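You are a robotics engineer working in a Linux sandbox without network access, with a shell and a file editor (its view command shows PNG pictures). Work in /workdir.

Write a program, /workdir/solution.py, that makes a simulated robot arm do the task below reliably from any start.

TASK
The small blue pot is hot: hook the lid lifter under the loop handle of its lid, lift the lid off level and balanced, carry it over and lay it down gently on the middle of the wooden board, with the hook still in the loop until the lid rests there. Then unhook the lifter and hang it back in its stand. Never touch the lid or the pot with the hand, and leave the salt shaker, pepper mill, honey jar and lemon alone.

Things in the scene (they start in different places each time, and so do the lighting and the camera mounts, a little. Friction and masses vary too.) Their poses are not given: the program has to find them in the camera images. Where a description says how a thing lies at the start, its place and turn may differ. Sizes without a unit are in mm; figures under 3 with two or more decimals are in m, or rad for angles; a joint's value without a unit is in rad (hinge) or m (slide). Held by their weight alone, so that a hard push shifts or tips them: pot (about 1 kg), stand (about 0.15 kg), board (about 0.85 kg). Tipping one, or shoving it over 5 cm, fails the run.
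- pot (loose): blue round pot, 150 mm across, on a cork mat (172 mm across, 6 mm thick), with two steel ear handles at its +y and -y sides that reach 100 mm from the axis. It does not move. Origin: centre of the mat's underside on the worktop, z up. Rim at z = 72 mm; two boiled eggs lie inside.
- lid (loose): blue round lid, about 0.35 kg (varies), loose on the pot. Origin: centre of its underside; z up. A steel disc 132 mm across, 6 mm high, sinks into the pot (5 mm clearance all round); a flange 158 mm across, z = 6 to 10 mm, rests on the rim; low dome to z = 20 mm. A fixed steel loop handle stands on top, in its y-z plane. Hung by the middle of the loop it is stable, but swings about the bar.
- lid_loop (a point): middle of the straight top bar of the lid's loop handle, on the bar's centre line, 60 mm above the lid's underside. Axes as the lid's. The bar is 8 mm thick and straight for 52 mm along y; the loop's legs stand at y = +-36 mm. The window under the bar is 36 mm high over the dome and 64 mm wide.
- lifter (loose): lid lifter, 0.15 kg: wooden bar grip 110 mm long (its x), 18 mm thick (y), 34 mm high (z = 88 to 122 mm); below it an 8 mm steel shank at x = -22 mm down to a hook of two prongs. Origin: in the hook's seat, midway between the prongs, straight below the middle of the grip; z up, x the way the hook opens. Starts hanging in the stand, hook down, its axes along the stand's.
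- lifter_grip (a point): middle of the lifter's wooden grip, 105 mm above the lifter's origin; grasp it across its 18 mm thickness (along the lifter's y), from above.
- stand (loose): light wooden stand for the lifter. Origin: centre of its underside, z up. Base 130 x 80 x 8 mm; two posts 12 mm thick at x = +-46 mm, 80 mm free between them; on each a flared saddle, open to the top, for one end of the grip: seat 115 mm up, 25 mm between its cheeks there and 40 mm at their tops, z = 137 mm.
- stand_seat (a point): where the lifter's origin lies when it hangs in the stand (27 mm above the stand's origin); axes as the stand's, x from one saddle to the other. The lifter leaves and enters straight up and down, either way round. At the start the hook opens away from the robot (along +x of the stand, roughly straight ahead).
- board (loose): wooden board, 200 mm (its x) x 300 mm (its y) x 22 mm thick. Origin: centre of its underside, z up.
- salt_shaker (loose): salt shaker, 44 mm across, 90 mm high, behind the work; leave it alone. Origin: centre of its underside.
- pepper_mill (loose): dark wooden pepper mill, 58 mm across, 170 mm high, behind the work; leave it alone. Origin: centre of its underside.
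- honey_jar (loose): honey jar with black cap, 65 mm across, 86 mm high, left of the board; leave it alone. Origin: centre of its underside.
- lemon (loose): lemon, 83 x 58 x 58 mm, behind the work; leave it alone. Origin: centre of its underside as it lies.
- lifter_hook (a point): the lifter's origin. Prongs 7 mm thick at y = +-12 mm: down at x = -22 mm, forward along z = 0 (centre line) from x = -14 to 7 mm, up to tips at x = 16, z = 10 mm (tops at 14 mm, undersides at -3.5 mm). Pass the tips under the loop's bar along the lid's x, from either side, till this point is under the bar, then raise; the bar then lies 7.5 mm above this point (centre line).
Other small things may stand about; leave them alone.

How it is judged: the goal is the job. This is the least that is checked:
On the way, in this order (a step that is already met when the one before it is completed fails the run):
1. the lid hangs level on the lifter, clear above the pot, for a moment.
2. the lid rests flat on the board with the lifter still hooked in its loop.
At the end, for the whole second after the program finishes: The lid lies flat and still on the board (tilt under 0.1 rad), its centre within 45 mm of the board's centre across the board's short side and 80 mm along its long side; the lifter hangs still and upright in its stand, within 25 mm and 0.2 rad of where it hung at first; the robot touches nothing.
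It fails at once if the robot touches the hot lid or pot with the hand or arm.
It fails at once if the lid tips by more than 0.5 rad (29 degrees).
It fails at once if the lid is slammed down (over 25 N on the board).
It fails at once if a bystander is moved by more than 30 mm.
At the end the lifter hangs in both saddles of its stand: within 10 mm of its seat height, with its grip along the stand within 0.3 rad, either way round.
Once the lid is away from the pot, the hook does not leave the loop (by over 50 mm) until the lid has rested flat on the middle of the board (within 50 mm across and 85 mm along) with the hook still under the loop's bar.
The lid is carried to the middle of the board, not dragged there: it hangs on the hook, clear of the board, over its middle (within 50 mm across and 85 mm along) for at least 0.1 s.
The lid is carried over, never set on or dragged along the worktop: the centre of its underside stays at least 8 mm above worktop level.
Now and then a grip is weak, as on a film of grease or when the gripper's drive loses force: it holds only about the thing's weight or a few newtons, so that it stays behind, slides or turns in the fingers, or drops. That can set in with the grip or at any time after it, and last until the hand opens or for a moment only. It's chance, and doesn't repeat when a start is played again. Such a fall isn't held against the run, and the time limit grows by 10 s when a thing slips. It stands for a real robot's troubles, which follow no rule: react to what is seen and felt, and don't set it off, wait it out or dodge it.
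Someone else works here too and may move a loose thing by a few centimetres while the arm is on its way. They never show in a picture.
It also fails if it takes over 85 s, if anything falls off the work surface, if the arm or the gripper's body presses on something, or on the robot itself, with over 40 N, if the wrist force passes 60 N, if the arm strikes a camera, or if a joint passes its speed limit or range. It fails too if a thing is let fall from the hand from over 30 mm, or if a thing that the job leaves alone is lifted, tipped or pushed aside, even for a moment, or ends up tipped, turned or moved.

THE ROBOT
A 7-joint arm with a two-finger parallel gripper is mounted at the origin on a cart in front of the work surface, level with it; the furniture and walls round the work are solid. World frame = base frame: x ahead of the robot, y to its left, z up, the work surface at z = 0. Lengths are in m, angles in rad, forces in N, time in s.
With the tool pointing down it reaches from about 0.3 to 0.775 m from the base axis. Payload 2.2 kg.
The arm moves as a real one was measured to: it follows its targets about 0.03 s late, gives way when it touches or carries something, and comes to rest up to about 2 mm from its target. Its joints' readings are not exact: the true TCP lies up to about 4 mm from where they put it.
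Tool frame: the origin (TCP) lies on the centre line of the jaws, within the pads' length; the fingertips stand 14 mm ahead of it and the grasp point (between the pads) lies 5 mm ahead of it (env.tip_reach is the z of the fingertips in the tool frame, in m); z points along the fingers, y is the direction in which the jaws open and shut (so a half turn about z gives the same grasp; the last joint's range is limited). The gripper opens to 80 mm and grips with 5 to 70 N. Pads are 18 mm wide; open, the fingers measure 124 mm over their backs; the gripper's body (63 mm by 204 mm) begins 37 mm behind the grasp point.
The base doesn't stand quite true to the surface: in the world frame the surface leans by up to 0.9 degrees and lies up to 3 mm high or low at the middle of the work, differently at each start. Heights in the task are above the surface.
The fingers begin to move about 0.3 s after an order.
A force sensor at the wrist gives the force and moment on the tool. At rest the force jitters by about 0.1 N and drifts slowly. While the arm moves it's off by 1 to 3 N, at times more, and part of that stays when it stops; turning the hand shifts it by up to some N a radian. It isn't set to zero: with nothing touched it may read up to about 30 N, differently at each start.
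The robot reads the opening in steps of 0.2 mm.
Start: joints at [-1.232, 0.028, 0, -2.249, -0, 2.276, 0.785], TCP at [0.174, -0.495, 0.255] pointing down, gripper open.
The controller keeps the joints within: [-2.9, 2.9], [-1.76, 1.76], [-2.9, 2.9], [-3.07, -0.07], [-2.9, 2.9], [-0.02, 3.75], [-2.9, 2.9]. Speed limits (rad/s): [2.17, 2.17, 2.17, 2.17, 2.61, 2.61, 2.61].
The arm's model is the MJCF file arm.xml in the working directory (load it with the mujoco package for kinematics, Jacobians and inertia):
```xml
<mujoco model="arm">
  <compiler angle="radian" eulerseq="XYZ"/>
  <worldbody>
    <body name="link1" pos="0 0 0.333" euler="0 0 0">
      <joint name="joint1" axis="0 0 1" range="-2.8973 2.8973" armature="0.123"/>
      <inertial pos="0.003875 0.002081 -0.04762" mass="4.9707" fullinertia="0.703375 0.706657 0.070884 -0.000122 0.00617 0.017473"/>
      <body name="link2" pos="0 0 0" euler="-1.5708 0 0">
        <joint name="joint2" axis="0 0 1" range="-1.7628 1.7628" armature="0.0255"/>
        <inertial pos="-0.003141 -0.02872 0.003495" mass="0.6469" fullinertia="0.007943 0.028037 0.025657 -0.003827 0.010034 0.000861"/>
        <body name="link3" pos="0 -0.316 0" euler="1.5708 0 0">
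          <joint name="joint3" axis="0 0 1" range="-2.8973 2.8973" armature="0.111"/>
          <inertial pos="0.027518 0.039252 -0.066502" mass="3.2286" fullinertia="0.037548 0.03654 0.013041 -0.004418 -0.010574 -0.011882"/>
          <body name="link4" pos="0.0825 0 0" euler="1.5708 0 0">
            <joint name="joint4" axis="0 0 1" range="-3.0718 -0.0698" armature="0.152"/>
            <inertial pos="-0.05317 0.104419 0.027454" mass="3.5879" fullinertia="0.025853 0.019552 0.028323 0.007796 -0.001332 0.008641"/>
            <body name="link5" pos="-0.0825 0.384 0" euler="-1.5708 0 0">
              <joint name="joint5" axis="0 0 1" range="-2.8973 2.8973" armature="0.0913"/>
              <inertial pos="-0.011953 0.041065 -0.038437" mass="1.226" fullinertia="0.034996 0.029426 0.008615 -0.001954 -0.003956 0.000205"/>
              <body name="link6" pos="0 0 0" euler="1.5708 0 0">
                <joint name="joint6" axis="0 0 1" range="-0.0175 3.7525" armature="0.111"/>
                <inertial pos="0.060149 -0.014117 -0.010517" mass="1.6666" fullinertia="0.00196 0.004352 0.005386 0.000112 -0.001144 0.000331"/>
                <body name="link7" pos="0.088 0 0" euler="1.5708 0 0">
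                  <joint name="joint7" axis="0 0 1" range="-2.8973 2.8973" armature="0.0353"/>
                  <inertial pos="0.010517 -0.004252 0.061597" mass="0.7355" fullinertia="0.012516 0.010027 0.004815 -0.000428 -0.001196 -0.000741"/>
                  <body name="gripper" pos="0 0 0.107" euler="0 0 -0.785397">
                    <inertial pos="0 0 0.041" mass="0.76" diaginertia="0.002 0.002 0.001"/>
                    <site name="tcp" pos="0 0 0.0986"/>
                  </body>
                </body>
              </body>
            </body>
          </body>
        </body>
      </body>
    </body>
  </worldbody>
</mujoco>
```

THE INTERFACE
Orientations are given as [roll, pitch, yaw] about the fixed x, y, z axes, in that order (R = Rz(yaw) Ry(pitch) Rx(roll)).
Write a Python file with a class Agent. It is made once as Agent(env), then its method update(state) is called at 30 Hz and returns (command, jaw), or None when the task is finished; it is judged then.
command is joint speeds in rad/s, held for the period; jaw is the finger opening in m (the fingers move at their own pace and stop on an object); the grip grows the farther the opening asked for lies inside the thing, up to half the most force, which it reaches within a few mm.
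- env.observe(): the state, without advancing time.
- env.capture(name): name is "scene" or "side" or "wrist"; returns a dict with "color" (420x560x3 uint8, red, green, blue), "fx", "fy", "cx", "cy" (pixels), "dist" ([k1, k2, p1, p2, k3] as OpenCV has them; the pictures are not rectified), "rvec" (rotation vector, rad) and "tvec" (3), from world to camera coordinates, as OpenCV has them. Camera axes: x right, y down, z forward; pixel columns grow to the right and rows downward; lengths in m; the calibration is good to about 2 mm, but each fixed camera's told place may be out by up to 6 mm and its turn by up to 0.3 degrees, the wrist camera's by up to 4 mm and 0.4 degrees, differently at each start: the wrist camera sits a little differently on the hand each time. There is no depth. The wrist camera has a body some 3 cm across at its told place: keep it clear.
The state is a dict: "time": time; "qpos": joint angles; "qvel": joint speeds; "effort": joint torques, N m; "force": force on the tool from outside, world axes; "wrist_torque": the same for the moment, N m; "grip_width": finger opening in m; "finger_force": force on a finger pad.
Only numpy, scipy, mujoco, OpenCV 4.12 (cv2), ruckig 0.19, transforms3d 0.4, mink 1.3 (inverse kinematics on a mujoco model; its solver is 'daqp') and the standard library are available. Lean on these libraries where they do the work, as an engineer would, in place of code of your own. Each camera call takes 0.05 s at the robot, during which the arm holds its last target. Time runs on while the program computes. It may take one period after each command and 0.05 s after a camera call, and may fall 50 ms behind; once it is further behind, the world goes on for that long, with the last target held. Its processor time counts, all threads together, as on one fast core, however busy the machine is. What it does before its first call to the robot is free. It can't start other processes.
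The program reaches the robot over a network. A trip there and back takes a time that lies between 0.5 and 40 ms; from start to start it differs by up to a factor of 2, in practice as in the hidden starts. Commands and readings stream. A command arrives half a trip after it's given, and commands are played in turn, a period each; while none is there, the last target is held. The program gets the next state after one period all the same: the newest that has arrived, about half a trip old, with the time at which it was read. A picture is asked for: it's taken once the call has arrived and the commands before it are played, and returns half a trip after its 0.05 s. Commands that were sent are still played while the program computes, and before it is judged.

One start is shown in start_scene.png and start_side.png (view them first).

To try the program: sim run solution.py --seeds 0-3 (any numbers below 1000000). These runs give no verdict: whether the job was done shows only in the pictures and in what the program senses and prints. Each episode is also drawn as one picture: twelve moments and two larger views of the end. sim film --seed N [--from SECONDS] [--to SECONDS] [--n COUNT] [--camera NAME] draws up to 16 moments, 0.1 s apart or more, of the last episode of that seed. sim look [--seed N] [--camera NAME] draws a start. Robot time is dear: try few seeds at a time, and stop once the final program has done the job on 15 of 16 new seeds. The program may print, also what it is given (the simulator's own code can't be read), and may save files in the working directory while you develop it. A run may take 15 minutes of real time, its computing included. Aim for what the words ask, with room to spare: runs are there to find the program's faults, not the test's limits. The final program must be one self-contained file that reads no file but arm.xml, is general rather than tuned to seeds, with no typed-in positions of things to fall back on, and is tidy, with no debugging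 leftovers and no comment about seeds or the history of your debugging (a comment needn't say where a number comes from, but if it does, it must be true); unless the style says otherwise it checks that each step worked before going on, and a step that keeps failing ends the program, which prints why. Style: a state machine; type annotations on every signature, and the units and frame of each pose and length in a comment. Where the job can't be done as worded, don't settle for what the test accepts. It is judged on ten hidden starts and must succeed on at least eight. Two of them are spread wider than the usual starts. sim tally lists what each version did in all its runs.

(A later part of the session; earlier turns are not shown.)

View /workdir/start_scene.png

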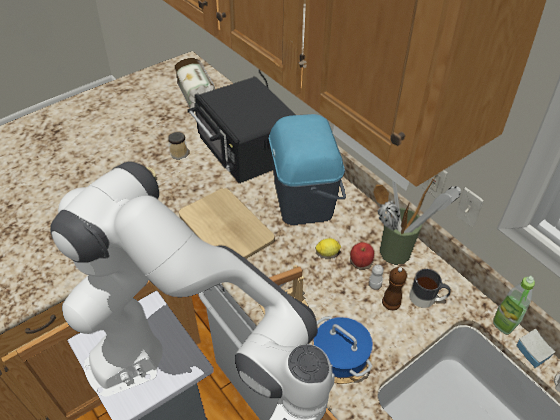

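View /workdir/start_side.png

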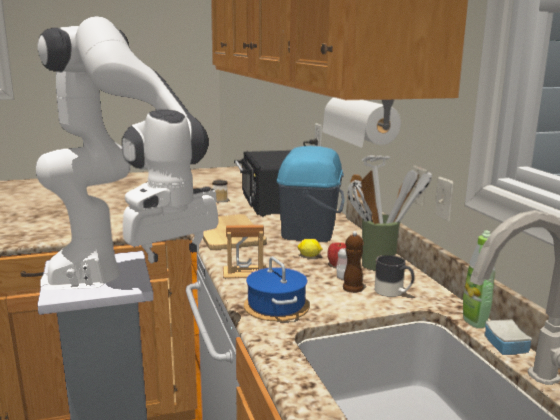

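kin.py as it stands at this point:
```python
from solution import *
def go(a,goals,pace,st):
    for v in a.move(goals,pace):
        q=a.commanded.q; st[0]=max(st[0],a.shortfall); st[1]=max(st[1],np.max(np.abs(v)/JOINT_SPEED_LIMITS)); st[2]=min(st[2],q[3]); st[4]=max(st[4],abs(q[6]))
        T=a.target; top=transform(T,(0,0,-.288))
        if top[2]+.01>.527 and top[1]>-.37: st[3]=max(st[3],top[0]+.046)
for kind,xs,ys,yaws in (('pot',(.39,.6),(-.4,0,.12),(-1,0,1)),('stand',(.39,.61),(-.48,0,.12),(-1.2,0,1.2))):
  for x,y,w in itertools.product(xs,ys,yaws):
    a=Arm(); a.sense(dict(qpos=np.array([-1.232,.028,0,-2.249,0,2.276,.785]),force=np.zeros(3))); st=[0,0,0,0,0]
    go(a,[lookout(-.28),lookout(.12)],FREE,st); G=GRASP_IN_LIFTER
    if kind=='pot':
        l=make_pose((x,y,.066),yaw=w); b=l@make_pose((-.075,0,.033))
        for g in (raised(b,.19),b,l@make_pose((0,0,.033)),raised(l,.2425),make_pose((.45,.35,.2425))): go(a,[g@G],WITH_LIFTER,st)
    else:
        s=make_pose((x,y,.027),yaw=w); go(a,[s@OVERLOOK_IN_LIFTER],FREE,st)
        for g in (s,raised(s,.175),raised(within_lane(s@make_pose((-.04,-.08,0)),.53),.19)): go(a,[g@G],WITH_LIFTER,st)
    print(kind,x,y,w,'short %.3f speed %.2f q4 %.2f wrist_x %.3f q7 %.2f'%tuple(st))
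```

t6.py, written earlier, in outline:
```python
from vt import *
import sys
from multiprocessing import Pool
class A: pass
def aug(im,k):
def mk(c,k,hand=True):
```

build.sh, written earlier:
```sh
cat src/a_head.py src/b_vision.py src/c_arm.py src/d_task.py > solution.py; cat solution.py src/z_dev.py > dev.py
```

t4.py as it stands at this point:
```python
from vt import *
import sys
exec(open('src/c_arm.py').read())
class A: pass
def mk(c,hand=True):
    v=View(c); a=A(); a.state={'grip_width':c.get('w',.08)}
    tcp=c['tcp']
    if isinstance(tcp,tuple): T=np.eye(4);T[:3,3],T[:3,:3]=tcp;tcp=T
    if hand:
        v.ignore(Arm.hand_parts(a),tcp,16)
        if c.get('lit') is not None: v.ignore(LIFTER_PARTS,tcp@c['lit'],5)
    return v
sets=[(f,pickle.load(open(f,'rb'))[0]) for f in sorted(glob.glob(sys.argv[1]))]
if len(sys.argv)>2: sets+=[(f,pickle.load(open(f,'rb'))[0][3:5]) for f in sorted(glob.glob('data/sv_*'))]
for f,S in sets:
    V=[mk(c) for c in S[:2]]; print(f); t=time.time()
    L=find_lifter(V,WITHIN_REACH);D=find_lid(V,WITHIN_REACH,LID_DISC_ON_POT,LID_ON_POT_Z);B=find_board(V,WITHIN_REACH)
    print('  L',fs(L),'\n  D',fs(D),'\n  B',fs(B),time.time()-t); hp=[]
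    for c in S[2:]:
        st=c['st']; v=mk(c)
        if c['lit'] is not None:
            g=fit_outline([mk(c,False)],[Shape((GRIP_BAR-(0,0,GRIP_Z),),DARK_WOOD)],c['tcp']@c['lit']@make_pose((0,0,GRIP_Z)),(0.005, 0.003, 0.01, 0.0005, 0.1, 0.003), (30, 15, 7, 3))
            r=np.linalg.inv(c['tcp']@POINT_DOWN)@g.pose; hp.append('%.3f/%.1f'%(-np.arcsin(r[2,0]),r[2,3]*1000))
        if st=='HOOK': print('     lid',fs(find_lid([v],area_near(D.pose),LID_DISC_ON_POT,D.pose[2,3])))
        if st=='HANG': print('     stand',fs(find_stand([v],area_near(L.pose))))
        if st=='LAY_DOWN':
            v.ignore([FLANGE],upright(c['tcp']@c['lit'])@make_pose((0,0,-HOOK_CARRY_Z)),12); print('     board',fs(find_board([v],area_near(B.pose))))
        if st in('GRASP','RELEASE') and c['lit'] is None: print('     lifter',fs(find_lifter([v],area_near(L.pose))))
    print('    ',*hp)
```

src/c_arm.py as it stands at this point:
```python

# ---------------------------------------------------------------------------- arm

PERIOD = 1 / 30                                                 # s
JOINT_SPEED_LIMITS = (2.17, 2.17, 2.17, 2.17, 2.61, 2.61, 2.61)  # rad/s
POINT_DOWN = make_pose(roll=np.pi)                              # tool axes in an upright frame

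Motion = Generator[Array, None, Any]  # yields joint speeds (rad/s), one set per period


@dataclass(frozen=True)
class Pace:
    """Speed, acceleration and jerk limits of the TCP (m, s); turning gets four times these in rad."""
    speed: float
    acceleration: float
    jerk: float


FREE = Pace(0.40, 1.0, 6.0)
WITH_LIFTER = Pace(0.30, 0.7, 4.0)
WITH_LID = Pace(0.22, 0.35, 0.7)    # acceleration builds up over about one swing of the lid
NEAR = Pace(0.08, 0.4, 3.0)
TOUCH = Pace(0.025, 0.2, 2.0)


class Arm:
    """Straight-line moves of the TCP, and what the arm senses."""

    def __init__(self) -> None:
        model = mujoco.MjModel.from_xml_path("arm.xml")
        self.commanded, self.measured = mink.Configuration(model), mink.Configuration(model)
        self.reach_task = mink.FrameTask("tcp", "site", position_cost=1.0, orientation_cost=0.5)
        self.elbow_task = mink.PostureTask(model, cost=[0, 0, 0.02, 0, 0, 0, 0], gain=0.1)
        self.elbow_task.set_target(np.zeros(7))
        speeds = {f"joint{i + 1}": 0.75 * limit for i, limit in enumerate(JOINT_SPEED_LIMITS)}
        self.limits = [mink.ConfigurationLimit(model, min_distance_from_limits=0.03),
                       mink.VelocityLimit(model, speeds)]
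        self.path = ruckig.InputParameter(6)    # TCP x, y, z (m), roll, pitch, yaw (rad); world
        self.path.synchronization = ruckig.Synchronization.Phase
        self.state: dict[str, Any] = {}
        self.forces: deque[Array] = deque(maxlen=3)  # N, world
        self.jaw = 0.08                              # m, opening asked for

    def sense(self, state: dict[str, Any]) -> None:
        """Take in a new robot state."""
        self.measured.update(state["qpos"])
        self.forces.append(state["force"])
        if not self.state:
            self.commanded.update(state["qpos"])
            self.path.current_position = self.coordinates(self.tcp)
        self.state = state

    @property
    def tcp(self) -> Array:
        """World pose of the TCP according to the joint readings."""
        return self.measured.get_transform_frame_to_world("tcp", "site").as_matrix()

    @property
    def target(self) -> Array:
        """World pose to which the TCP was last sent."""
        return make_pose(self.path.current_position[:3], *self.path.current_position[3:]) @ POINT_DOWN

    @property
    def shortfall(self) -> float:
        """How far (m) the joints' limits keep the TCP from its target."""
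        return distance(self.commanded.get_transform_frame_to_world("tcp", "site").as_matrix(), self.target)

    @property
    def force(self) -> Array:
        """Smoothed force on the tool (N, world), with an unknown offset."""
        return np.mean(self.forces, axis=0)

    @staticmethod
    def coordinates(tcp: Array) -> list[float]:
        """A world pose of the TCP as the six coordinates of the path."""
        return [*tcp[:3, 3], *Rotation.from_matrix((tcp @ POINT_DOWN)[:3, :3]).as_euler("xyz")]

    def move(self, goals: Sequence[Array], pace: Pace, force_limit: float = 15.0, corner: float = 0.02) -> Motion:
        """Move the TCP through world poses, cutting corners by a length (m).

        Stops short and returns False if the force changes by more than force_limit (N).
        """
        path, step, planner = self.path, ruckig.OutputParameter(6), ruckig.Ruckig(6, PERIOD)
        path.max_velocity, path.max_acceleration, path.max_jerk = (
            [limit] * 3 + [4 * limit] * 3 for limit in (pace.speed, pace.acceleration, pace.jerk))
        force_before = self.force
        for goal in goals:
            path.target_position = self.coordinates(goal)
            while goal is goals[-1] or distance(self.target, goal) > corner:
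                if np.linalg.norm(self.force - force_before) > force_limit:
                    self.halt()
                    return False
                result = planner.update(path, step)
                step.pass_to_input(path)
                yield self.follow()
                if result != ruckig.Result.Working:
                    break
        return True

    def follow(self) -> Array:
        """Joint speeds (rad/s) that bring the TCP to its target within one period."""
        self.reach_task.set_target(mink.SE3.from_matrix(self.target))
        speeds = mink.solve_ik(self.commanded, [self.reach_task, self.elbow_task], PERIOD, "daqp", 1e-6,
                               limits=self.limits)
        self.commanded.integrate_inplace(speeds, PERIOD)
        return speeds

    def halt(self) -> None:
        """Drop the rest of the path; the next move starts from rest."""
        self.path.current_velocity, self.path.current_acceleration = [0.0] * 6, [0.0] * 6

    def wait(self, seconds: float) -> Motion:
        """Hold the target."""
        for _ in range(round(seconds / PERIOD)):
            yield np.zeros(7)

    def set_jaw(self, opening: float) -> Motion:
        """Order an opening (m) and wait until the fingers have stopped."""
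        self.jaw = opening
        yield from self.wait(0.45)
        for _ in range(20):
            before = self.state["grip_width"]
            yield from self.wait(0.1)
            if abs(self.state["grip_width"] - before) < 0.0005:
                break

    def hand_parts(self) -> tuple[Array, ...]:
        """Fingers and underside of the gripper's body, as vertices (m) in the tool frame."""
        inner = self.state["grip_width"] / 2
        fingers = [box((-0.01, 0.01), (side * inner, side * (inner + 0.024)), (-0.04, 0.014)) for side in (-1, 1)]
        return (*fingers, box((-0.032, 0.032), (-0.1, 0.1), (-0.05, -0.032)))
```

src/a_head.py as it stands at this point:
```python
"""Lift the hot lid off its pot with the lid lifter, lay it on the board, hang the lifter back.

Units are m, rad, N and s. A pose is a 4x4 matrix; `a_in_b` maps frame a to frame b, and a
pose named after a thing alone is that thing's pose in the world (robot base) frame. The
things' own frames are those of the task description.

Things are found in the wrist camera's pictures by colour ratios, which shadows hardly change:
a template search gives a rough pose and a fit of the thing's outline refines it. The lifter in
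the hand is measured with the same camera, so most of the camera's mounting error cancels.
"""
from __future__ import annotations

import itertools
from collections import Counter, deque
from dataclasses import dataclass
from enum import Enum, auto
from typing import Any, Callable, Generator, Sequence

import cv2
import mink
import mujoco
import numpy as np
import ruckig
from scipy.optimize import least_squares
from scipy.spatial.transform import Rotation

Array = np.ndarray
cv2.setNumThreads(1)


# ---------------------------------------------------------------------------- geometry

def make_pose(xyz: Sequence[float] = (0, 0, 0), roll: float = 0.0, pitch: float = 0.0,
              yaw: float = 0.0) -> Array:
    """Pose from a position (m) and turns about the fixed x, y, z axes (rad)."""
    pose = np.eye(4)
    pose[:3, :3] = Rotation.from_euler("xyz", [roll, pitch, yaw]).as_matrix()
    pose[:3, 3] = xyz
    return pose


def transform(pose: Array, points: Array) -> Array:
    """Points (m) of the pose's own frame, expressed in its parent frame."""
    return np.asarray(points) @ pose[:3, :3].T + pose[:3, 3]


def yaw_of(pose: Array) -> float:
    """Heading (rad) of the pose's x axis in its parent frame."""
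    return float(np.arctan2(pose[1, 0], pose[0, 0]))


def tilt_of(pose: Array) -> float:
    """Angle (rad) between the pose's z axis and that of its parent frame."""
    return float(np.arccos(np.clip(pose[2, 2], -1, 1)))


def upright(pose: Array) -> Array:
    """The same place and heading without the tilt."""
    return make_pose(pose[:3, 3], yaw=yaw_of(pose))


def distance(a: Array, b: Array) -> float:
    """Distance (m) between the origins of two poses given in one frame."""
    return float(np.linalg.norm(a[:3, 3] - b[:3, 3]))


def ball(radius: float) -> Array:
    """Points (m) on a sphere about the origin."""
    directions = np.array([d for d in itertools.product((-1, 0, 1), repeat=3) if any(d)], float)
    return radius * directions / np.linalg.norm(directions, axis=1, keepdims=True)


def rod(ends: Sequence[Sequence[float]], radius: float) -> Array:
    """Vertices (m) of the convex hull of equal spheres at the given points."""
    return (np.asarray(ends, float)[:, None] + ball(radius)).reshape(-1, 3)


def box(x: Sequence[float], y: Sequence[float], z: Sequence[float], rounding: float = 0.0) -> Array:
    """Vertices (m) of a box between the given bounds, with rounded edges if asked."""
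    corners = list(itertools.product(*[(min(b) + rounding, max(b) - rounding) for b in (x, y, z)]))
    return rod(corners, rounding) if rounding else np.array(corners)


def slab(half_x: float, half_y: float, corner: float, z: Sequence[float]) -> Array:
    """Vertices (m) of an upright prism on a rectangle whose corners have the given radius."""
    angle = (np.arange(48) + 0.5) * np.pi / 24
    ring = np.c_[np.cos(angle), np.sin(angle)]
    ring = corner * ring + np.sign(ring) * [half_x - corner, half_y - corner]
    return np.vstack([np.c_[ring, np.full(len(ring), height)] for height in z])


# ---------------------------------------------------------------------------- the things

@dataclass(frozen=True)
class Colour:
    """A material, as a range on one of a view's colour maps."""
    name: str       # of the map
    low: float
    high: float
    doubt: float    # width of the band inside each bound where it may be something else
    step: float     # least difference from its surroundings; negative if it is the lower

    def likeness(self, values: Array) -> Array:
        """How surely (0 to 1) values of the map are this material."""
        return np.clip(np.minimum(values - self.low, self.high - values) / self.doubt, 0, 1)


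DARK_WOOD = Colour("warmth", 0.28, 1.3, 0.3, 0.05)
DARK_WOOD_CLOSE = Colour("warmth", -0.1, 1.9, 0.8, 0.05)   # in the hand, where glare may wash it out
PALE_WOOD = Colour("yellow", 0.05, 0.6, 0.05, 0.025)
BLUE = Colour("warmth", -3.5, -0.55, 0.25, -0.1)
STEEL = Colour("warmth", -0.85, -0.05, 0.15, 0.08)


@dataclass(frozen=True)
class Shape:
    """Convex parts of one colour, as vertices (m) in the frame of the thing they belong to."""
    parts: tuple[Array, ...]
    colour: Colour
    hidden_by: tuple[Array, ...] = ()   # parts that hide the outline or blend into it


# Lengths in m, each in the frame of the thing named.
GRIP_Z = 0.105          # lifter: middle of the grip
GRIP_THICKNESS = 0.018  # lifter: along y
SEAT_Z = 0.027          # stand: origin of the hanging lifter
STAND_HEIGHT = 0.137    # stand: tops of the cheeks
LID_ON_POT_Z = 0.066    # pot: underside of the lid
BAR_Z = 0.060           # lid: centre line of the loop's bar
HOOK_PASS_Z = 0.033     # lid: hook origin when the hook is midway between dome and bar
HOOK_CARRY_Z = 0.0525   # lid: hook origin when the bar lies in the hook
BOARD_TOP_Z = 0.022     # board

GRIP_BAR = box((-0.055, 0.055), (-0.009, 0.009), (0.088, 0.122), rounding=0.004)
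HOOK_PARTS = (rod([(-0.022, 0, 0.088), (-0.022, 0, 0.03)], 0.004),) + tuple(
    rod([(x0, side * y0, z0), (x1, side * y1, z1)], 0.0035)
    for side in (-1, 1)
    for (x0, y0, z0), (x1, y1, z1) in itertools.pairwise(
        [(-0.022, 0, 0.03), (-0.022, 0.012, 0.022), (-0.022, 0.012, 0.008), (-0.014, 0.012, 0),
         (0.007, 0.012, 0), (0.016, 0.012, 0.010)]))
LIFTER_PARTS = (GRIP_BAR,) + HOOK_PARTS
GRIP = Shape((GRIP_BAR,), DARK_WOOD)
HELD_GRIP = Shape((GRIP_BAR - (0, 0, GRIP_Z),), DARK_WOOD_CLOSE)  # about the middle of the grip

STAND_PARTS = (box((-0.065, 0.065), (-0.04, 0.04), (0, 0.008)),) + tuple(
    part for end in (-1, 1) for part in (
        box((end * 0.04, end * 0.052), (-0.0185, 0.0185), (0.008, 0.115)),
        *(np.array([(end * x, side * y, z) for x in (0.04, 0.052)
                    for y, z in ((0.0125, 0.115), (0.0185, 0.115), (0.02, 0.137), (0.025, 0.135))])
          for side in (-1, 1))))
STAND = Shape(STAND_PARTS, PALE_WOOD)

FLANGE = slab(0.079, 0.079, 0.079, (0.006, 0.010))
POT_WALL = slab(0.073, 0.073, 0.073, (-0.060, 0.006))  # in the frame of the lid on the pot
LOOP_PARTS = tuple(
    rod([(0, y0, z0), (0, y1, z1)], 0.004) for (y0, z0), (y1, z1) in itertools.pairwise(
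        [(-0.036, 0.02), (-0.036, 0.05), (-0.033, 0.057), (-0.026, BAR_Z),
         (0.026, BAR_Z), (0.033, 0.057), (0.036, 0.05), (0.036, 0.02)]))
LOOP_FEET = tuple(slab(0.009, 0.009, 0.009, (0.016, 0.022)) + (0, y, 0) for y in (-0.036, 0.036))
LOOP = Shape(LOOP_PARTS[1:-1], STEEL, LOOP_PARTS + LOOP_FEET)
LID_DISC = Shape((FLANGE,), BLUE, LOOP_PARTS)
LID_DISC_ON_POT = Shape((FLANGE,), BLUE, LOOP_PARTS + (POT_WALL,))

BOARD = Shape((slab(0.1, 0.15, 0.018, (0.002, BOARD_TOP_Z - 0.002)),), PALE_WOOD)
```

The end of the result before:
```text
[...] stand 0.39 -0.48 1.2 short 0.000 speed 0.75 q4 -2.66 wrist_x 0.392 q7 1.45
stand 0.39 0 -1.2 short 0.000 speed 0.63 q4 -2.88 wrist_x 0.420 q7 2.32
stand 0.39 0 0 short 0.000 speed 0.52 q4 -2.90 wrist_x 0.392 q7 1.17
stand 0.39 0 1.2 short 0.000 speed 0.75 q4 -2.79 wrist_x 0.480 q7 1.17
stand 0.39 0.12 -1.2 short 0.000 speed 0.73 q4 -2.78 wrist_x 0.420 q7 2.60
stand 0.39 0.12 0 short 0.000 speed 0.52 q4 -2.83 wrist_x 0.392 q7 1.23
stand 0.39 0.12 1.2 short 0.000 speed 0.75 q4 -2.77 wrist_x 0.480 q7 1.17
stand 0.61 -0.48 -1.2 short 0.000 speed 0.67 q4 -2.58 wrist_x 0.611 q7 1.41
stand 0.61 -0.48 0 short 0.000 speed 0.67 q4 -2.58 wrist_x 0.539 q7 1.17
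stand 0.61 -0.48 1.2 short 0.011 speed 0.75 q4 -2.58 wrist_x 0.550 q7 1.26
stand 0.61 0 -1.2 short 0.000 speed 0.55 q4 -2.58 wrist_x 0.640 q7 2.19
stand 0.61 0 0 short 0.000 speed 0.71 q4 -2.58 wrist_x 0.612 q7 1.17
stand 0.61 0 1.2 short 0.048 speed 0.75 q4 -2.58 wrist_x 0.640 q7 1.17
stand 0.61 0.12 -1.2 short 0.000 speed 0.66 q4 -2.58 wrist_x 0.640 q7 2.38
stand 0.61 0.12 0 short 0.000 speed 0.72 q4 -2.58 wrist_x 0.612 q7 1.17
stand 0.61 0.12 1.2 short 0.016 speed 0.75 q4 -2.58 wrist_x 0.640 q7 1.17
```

```bash
cd /workdir; python - <<'E'
s=open('src/c_arm.py').read()
s=s.replace("turning gets four times","turning gets three times").replace("[4 * limit]","[3 * limit]")
s=s.replace('''                    break
        return True
''','''                    break
        for _ in range(15):     # the joints' speed limits may have held the TCP back
            if self.shortfall < 0.001:
                break
            yield self.follow()
        return True
''')
open('src/c_arm.py','w').write(s)
E
sh build.sh; python kin.py | sort -k6 -n -r | head -3
cat > t7.py <<'E'
import t6,vt,sys
from t6 import *
def one(a):
    f,col=a; vt.DARK_WOOD=col; vt.GRIP=Shape((GRIP_BAR,),col)
    S=pickle.load(open(f,'rb'))[0]; res=[]; fp=[]
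    ref=[c for c in S if c['st']=='GRASP'][0]['fits'][0][1]
    for k in (0,1,2):
        r=find_lifter([mk(c,k) for c in S[:2]],within_reach(SEAT_Z)); res.append((k,0,r.score,distance(r.pose,ref)))
        for i in (2,3,4):
            v=mk(S[i],k); r=find_lifter([v],area_near(ref)) if i==2 else fit_outline([v],[vt.GRIP],ref,reaches=(20,10,5,3)); res.append((k,1,r.score,np.linalg.norm((r.pose-ref)[:2,3])))
    for c in S:
        if c['st']=='HANG' and c['tcp'][2,3]>.29: fp.append(find_lifter([mk(c,0)],area_near(ref)).score)
    return res,fp
F=sorted(glob.glob('data/r_*'))+sorted(glob.glob('old/r_17992178[045]*_*'))
F=[f for f in F if 'e977' not in f]
for p in ((.28,1.3,.3),(.18,1.4,.45),(.05,1.6,.6),(-.1,1.9,.8)):
    R=Pool(4).map(one,[(f,Colour('warmth',*p,.05)) for f in F]); r=np.array([x for a,b in R for x in a]); fp=[x for a,b in R for x in b]
    print(p,'false max %.2f'%max(fp))
    for k in (0,1,2):
        a=r[(r[:,0]==k)&(r[:,1]==0)]; b=r[(r[:,0]==k)&(r[:,1]==1)]
        print('  aug',k,'survey min',np.sort(a[:,2])[:3].round(2),'lost',(a[:,3]>.03).sum(),'| close min',np.sort(b[:,2])[:4].round(2),'off>4mm',(b[:,3]>.004).sum())
E
OMP_NUM_THREADS=1 python t7.py
```

```text
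stand 0.61 -0.48 1.2 short 0.011 speed 0.75 q4 -2.59 wrist_x 0.550 q7 1.26
pot 0.39 0 0 short 0.003 speed 0.52 q4 -3.04 wrist_x 0.452 q7 1.53
stand 0.61 0.12 1.2 short 0.000 speed 0.68 q4 -2.59 wrist_x 0.640 q7 1.17
(0.28, 1.3, 0.3) false max 0.26
  aug 0 survey min [0.62 0.64 0.65] lost 0 | close min [0.69 0.8  0.8  0.84] off>4mm 0
  aug 1 survey min [0.16 0.19 0.23] lost 1 | close min [0.01 0.17 0.18 0.61] off>4mm 0
  aug 2 survey min [0.63 0.64 0.65] lost 0 | close min [0.74 0.83 0.84 0.84] off>4mm 0
(0.18, 1.4, 0.45) false max 0.30
  aug 0 survey min [0.65 0.66 0.69] lost 0 | close min [0.74 0.81 0.81 0.84] off>4mm 0
  aug 1 survey min [0.28 0.34 0.4 ] lost 1 | close min [0.28 0.39 0.49 0.65] off>4mm 0
  aug 2 survey min [0.63 0.67 0.7 ] lost 0 | close min [0.77 0.84 0.84 0.84] off>4mm 0
(0.05, 1.6, 0.6) false max 0.33
  aug 0 survey min [0.63 0.68 0.71] lost 0 | close min [0.8  0.83 0.84 0.84] off>4mm 0
  aug 1 survey min [0.45 0.46 0.49] lost 0 | close min [0.42 0.52 0.57 0.69] off>4mm 0
  aug 2 survey min [0.63 0.69 0.71] lost 0 | close min [0.81 0.84 0.85 0.86] off>4mm 0
(-0.1, 1.9, 0.8) false max 0.34
  aug 0 survey min [0.64 0.69 0.71] lost 0 | close min [0.81 0.83 0.84 0.85] off>4mm 0
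  aug 1 survey min [0.47 0.49 0.5 ] lost 2 | close min [0.48 0.58 0.61 0.69] off>4mm 0
  aug 2 survey min [0.63 0.7  0.72] lost 0 | close min [0.83 0.84 0.85 0.86] off>4mm 0
```

```bash
cd /workdir; sed -i '/^DARK_WOOD_CLOSE/d; s/DARK_WOOD_CLOSE/DARK_WOOD/; s/Colour("warmth", 0.28, 1.3, 0.3, 0.05)/Colour("warmth", 0.05, 1.6, 0.6, 0.05)/' src/a_head.py; sh build.sh; OMP_NUM_THREADS=1 python t6.py 'data/r_*' | grep -v pkl; mv data/r_* old/
inj(){ cat dev.py > $1; cat >> $1 <<E

_D=Agent
class Agent(_D):
    n=0; seen=set()
    def update(s,st):
        r=super().update(st)
        if r is None: return r
        v,jaw=r
$2
        return v,jaw
E
}
inj injA.py "        if s.cur=='LIFT_LID' and 'a' not in s.seen: s.n=1
        if s.n==1 and s.cur=='GRASP': s.n=2; s.seen.add('a')
        if s.n==1 and s.cur!='RELEASE': jaw=0.01775
        if s.cur=='LIFT_LID' and s.n==1 and len(s.log)%10==0: print(round(st['finger_force'],1),end=' ')"
inj injB.py "        if s.cur not in s.seen:
            s.seen.add(s.cur)
            if s.cur=='TAKE_OUT': s.lid=make_pose((.025,-.03,0))@s.lid@make_pose(yaw=.2); s.board=make_pose((.03,.03,0))@s.board
            if s.cur=='UNHOOK': s.seat=make_pose((-.025,.03,0))@s.seat@make_pose(yaw=-.2)
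        if s.cur=='CARRY':
            s.n+=1
            if 60<s.n<=62: jaw=0.0184"
sim run injA.py --seeds 18 | grep -v drawn;  python rep.py | grep -B1 hand | sed -n 14,40p; sim run injB.py --seeds 19 | grep -v drawn; python rep.py | grep -B1 hand | sed -n 14,60p
```

```text
  hand pitch range 0.014  xyz range [0.2 0.1 0.5]
  hand pitch range 0.013  xyz range [0.2 0.2 0.4]
  aug4 D(0.50,0mm,0.00)
  hand pitch range 0.007  xyz range [0.2 0.1 0.2]
  hand pitch range 0.011  xyz range [0.1 0.1 0.6]
  aug1 L(0.46,0mm,0.00)
  hand pitch range 0.009  xyz range [0.2 0.1 0.4]
  aug1 L(0.45,0mm,0.00) lifter2(0.42,0mm,0.00) lifter3(0.44,0mm,0.00) lifter4(0.49,3mm,0.00) hand6(0.63,3mm,0.00) hand19(0.51,2mm,0.01) hand20(0.64,2mm,0.00) lifter21(0.42,1mm,0.00)
  hand pitch range 0.015  xyz range [0.3 0.1 0.5]
  aug1 L(0.50,7mm,0.00) stand18(0.46,2mm,0.00)
  hand pitch range 0.016  xyz range [0.7 0.2 2.3]
  aug1 L(0.50,0mm,0.00)
  hand pitch range 0.003  xyz range [0.1 0.1 0.4]
  aug1 L(0.58,7mm,0.00)
  aug2 D(0.43,0mm,0.00)
  aug4 D(0.45,0mm,0.00)
seed 18: ran (73.05 s, 1.3 s of it while the program computed)
  peaks (forces smoothed over 0.04 s; joint_speed as a share of its limit): {'wrist_N': 5.51, 'joint_speed': 0.52}; upsets: ['board was moved 35 mm at 56.8 s']
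  printed:
    10.5 s: TAKE_OUT: the grip on the lifter is weak
    35.0 35.0 8.9 8.9 8.9 27.4 s: LIFT_LID: the grip on the lifter is weak
    71.6 s: the lid lies on the board and the lifter hangs in its stand
    data/r_1799218536_d314.pkl SURVEY 0.0 GRASP 3.6 TAKE_OUT 8.5 HANG 10.5 RELEASE 13.7 GRASP 16.0 TAKE_OUT 19.5 HOOK 21.5 LIFT_LID 25.9 UNHOOK 27.4 RETURN 29.9 HANG 31.5 RELEASE 35.3 GRASP 37.6 TAKE_OUT 41.1 HOOK 43.1 LIFT_LID 47.5 CARRY 50.6 LAY_DOWN 55.1 UNHOOK 60.4 RETURN 62.7 HANG 65.5 RELEASE 69.3
1 run
     hand     [-0.2 -0.6 -3.9] [0.002 0.135 0.002] 0.99 0.94 n=1
15 TAKE_OUT 20.1 wrist tcp [499.4 -24.5 145.7]
     hand     [-0.2 -0.6 -3.9] [0.002 0.136 0.002] 0.96 0.94 n=1
16 TAKE_OUT 21.4 wrist tcp [499.8 -23.1 283.4]
     hand     [-0.2 -0.6 -4. ] [0.002 0.136 0.002] 0.94 0.97 n=1
17 HOOK 23.1 wrist tcp [ 397.8 -208.9  298.4]
     hand     [ 0.  -0.6 -3.9] [0.002 0.14  0.002] 0.86 0.97 n=1
--
18 HOOK 24.3 wrist tcp [ 396.4 -207.1  202.4]
     hand     [ 0.  -0.5 -3.7] [0.002 0.135 0.002] 0.90 0.95 n=1
--
19 HOOK 25.8 wrist tcp [ 470.7 -207.8  203.5]
     hand     [ 0.  -0.5 -3.6] [0.002 0.133 0.002] 0.95 0.95 n=1
--
20 LIFT_LID 27.3 wrist tcp [ 470.4 -207.   227.9]
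     hand     [ 0.  -0.6 -3.7] [0.002 0.129 0.002] 0.96 0.95 n=1
21 UNHOOK 29.8 wrist tcp [ 415.1 -206.1  245.6]
     hand     [-0.1 -0.6 -3.9] [0.002 0.131 0.002] 0.89 0.96 n=1
--
22 RETURN 31.4 wrist tcp [ 465.4 -106.4  297.7]
     hand     [-0.3 -0.6 -3.9] [0.002 0.127 0.002] 0.95 0.96 n=1
--
23 HANG 32.5 wrist tcp [499.7 -21.2 282.9]
     hand     [-0.1 -0.6 -4. ] [0.002 0.135 0.002] 0.93 0.97 n=1
--
24 HANG 33.8 wrist tcp [500.1 -22.7 165.4]
     hand     [-0.1 -0.6 -3.9] [0.002 0.134 0.002] 0.96 0.95 n=1
seed 19: ran (42.28 s, 1.09 s of it while the program computed)
  peaks (forces smoothed over 0.04 s; joint_speed as a share of its limit): {'wrist_N': 8.15, 'joint_speed': 0.59}
  printed:
    40.9 s: the lid lies on the board and the lifter hangs in its stand
    data/r_1799218606_9c10.pkl SURVEY 0.0 GRASP 3.5 TAKE_OUT 8.5 HOOK 10.5 LIFT_LID 15.7 CARRY 18.8 LAY_DOWN 24.4 UNHOOK 29.6 RETURN 32.0 HANG 34.9 RELEASE 38.7
1 run
     hand     [-0.2  2.  -2.6] [ 0.001  0.138 -0.001] 0.97 0.99 n=1
--
11 LIFT_LID 17.1 wrist tcp [ 476.  -286.6  219.8]
     hand     [-0.3  2.  -2.6] [ 0.001  0.138 -0.002] 0.96 0.99 n=1
12 LIFT_LID 18.7 wrist tcp [ 476.1 -286.6  257.7]
     hand     [-0.2  2.  -2.6] [ 0.001  0.137 -0.002] 0.96 0.99 n=1
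--
13 CARRY 24.3 wrist tcp [490.2 425.8 346.1]
     hand     [ -5.2   2.1 -26.9] [ 0.001  0.09  -0.001] 0.98 0.99 n=1
--
14 LAY_DOWN 26.2 wrist tcp [460.4 395.  251.7]
     hand     [ -4.9   2.  -26.8] [ 0.001  0.086 -0.002] 0.97 0.99 n=1
--
15 LAY_DOWN 27.7 wrist tcp [460.2 392.6 214.1]
     hand     [ -4.7   2.  -26.5] [ 0.001  0.101 -0.002] 0.99 0.99 n=1
--
16 LAY_DOWN 29.5 wrist tcp [460.7 392.7 191.4]
     hand     [ -4.5   2.  -26.3] [ 0.001  0.12  -0.002] 1.00 0.99 n=1
--
17 UNHOOK 31.9 wrist tcp [399.1 398.7 222.1]
     hand     [ -5.1   2.  -27.1] [ 0.001  0.086 -0.002] 0.97 0.99 n=1
--
18 RETURN 34.9 wrist tcp [458.8 -41.4 321.5]
     hand     [ -4.8   2.  -26.6] [ 0.001  0.125 -0.002] 0.99 0.99 n=1
--
19 HANG 36.0 wrist tcp [543.9   2.6 305.4]
     hand     [ -4.9   2.1 -26.8] [ 0.001  0.128 -0.002] 0.98 1.00 n=1
--
20 HANG 37.2 wrist tcp [543.3   2.9 183.1]
     hand     [ -5.4   2.1 -27.4] [ 0.001  0.1   -0.002] 0.97 1.00 n=1
```

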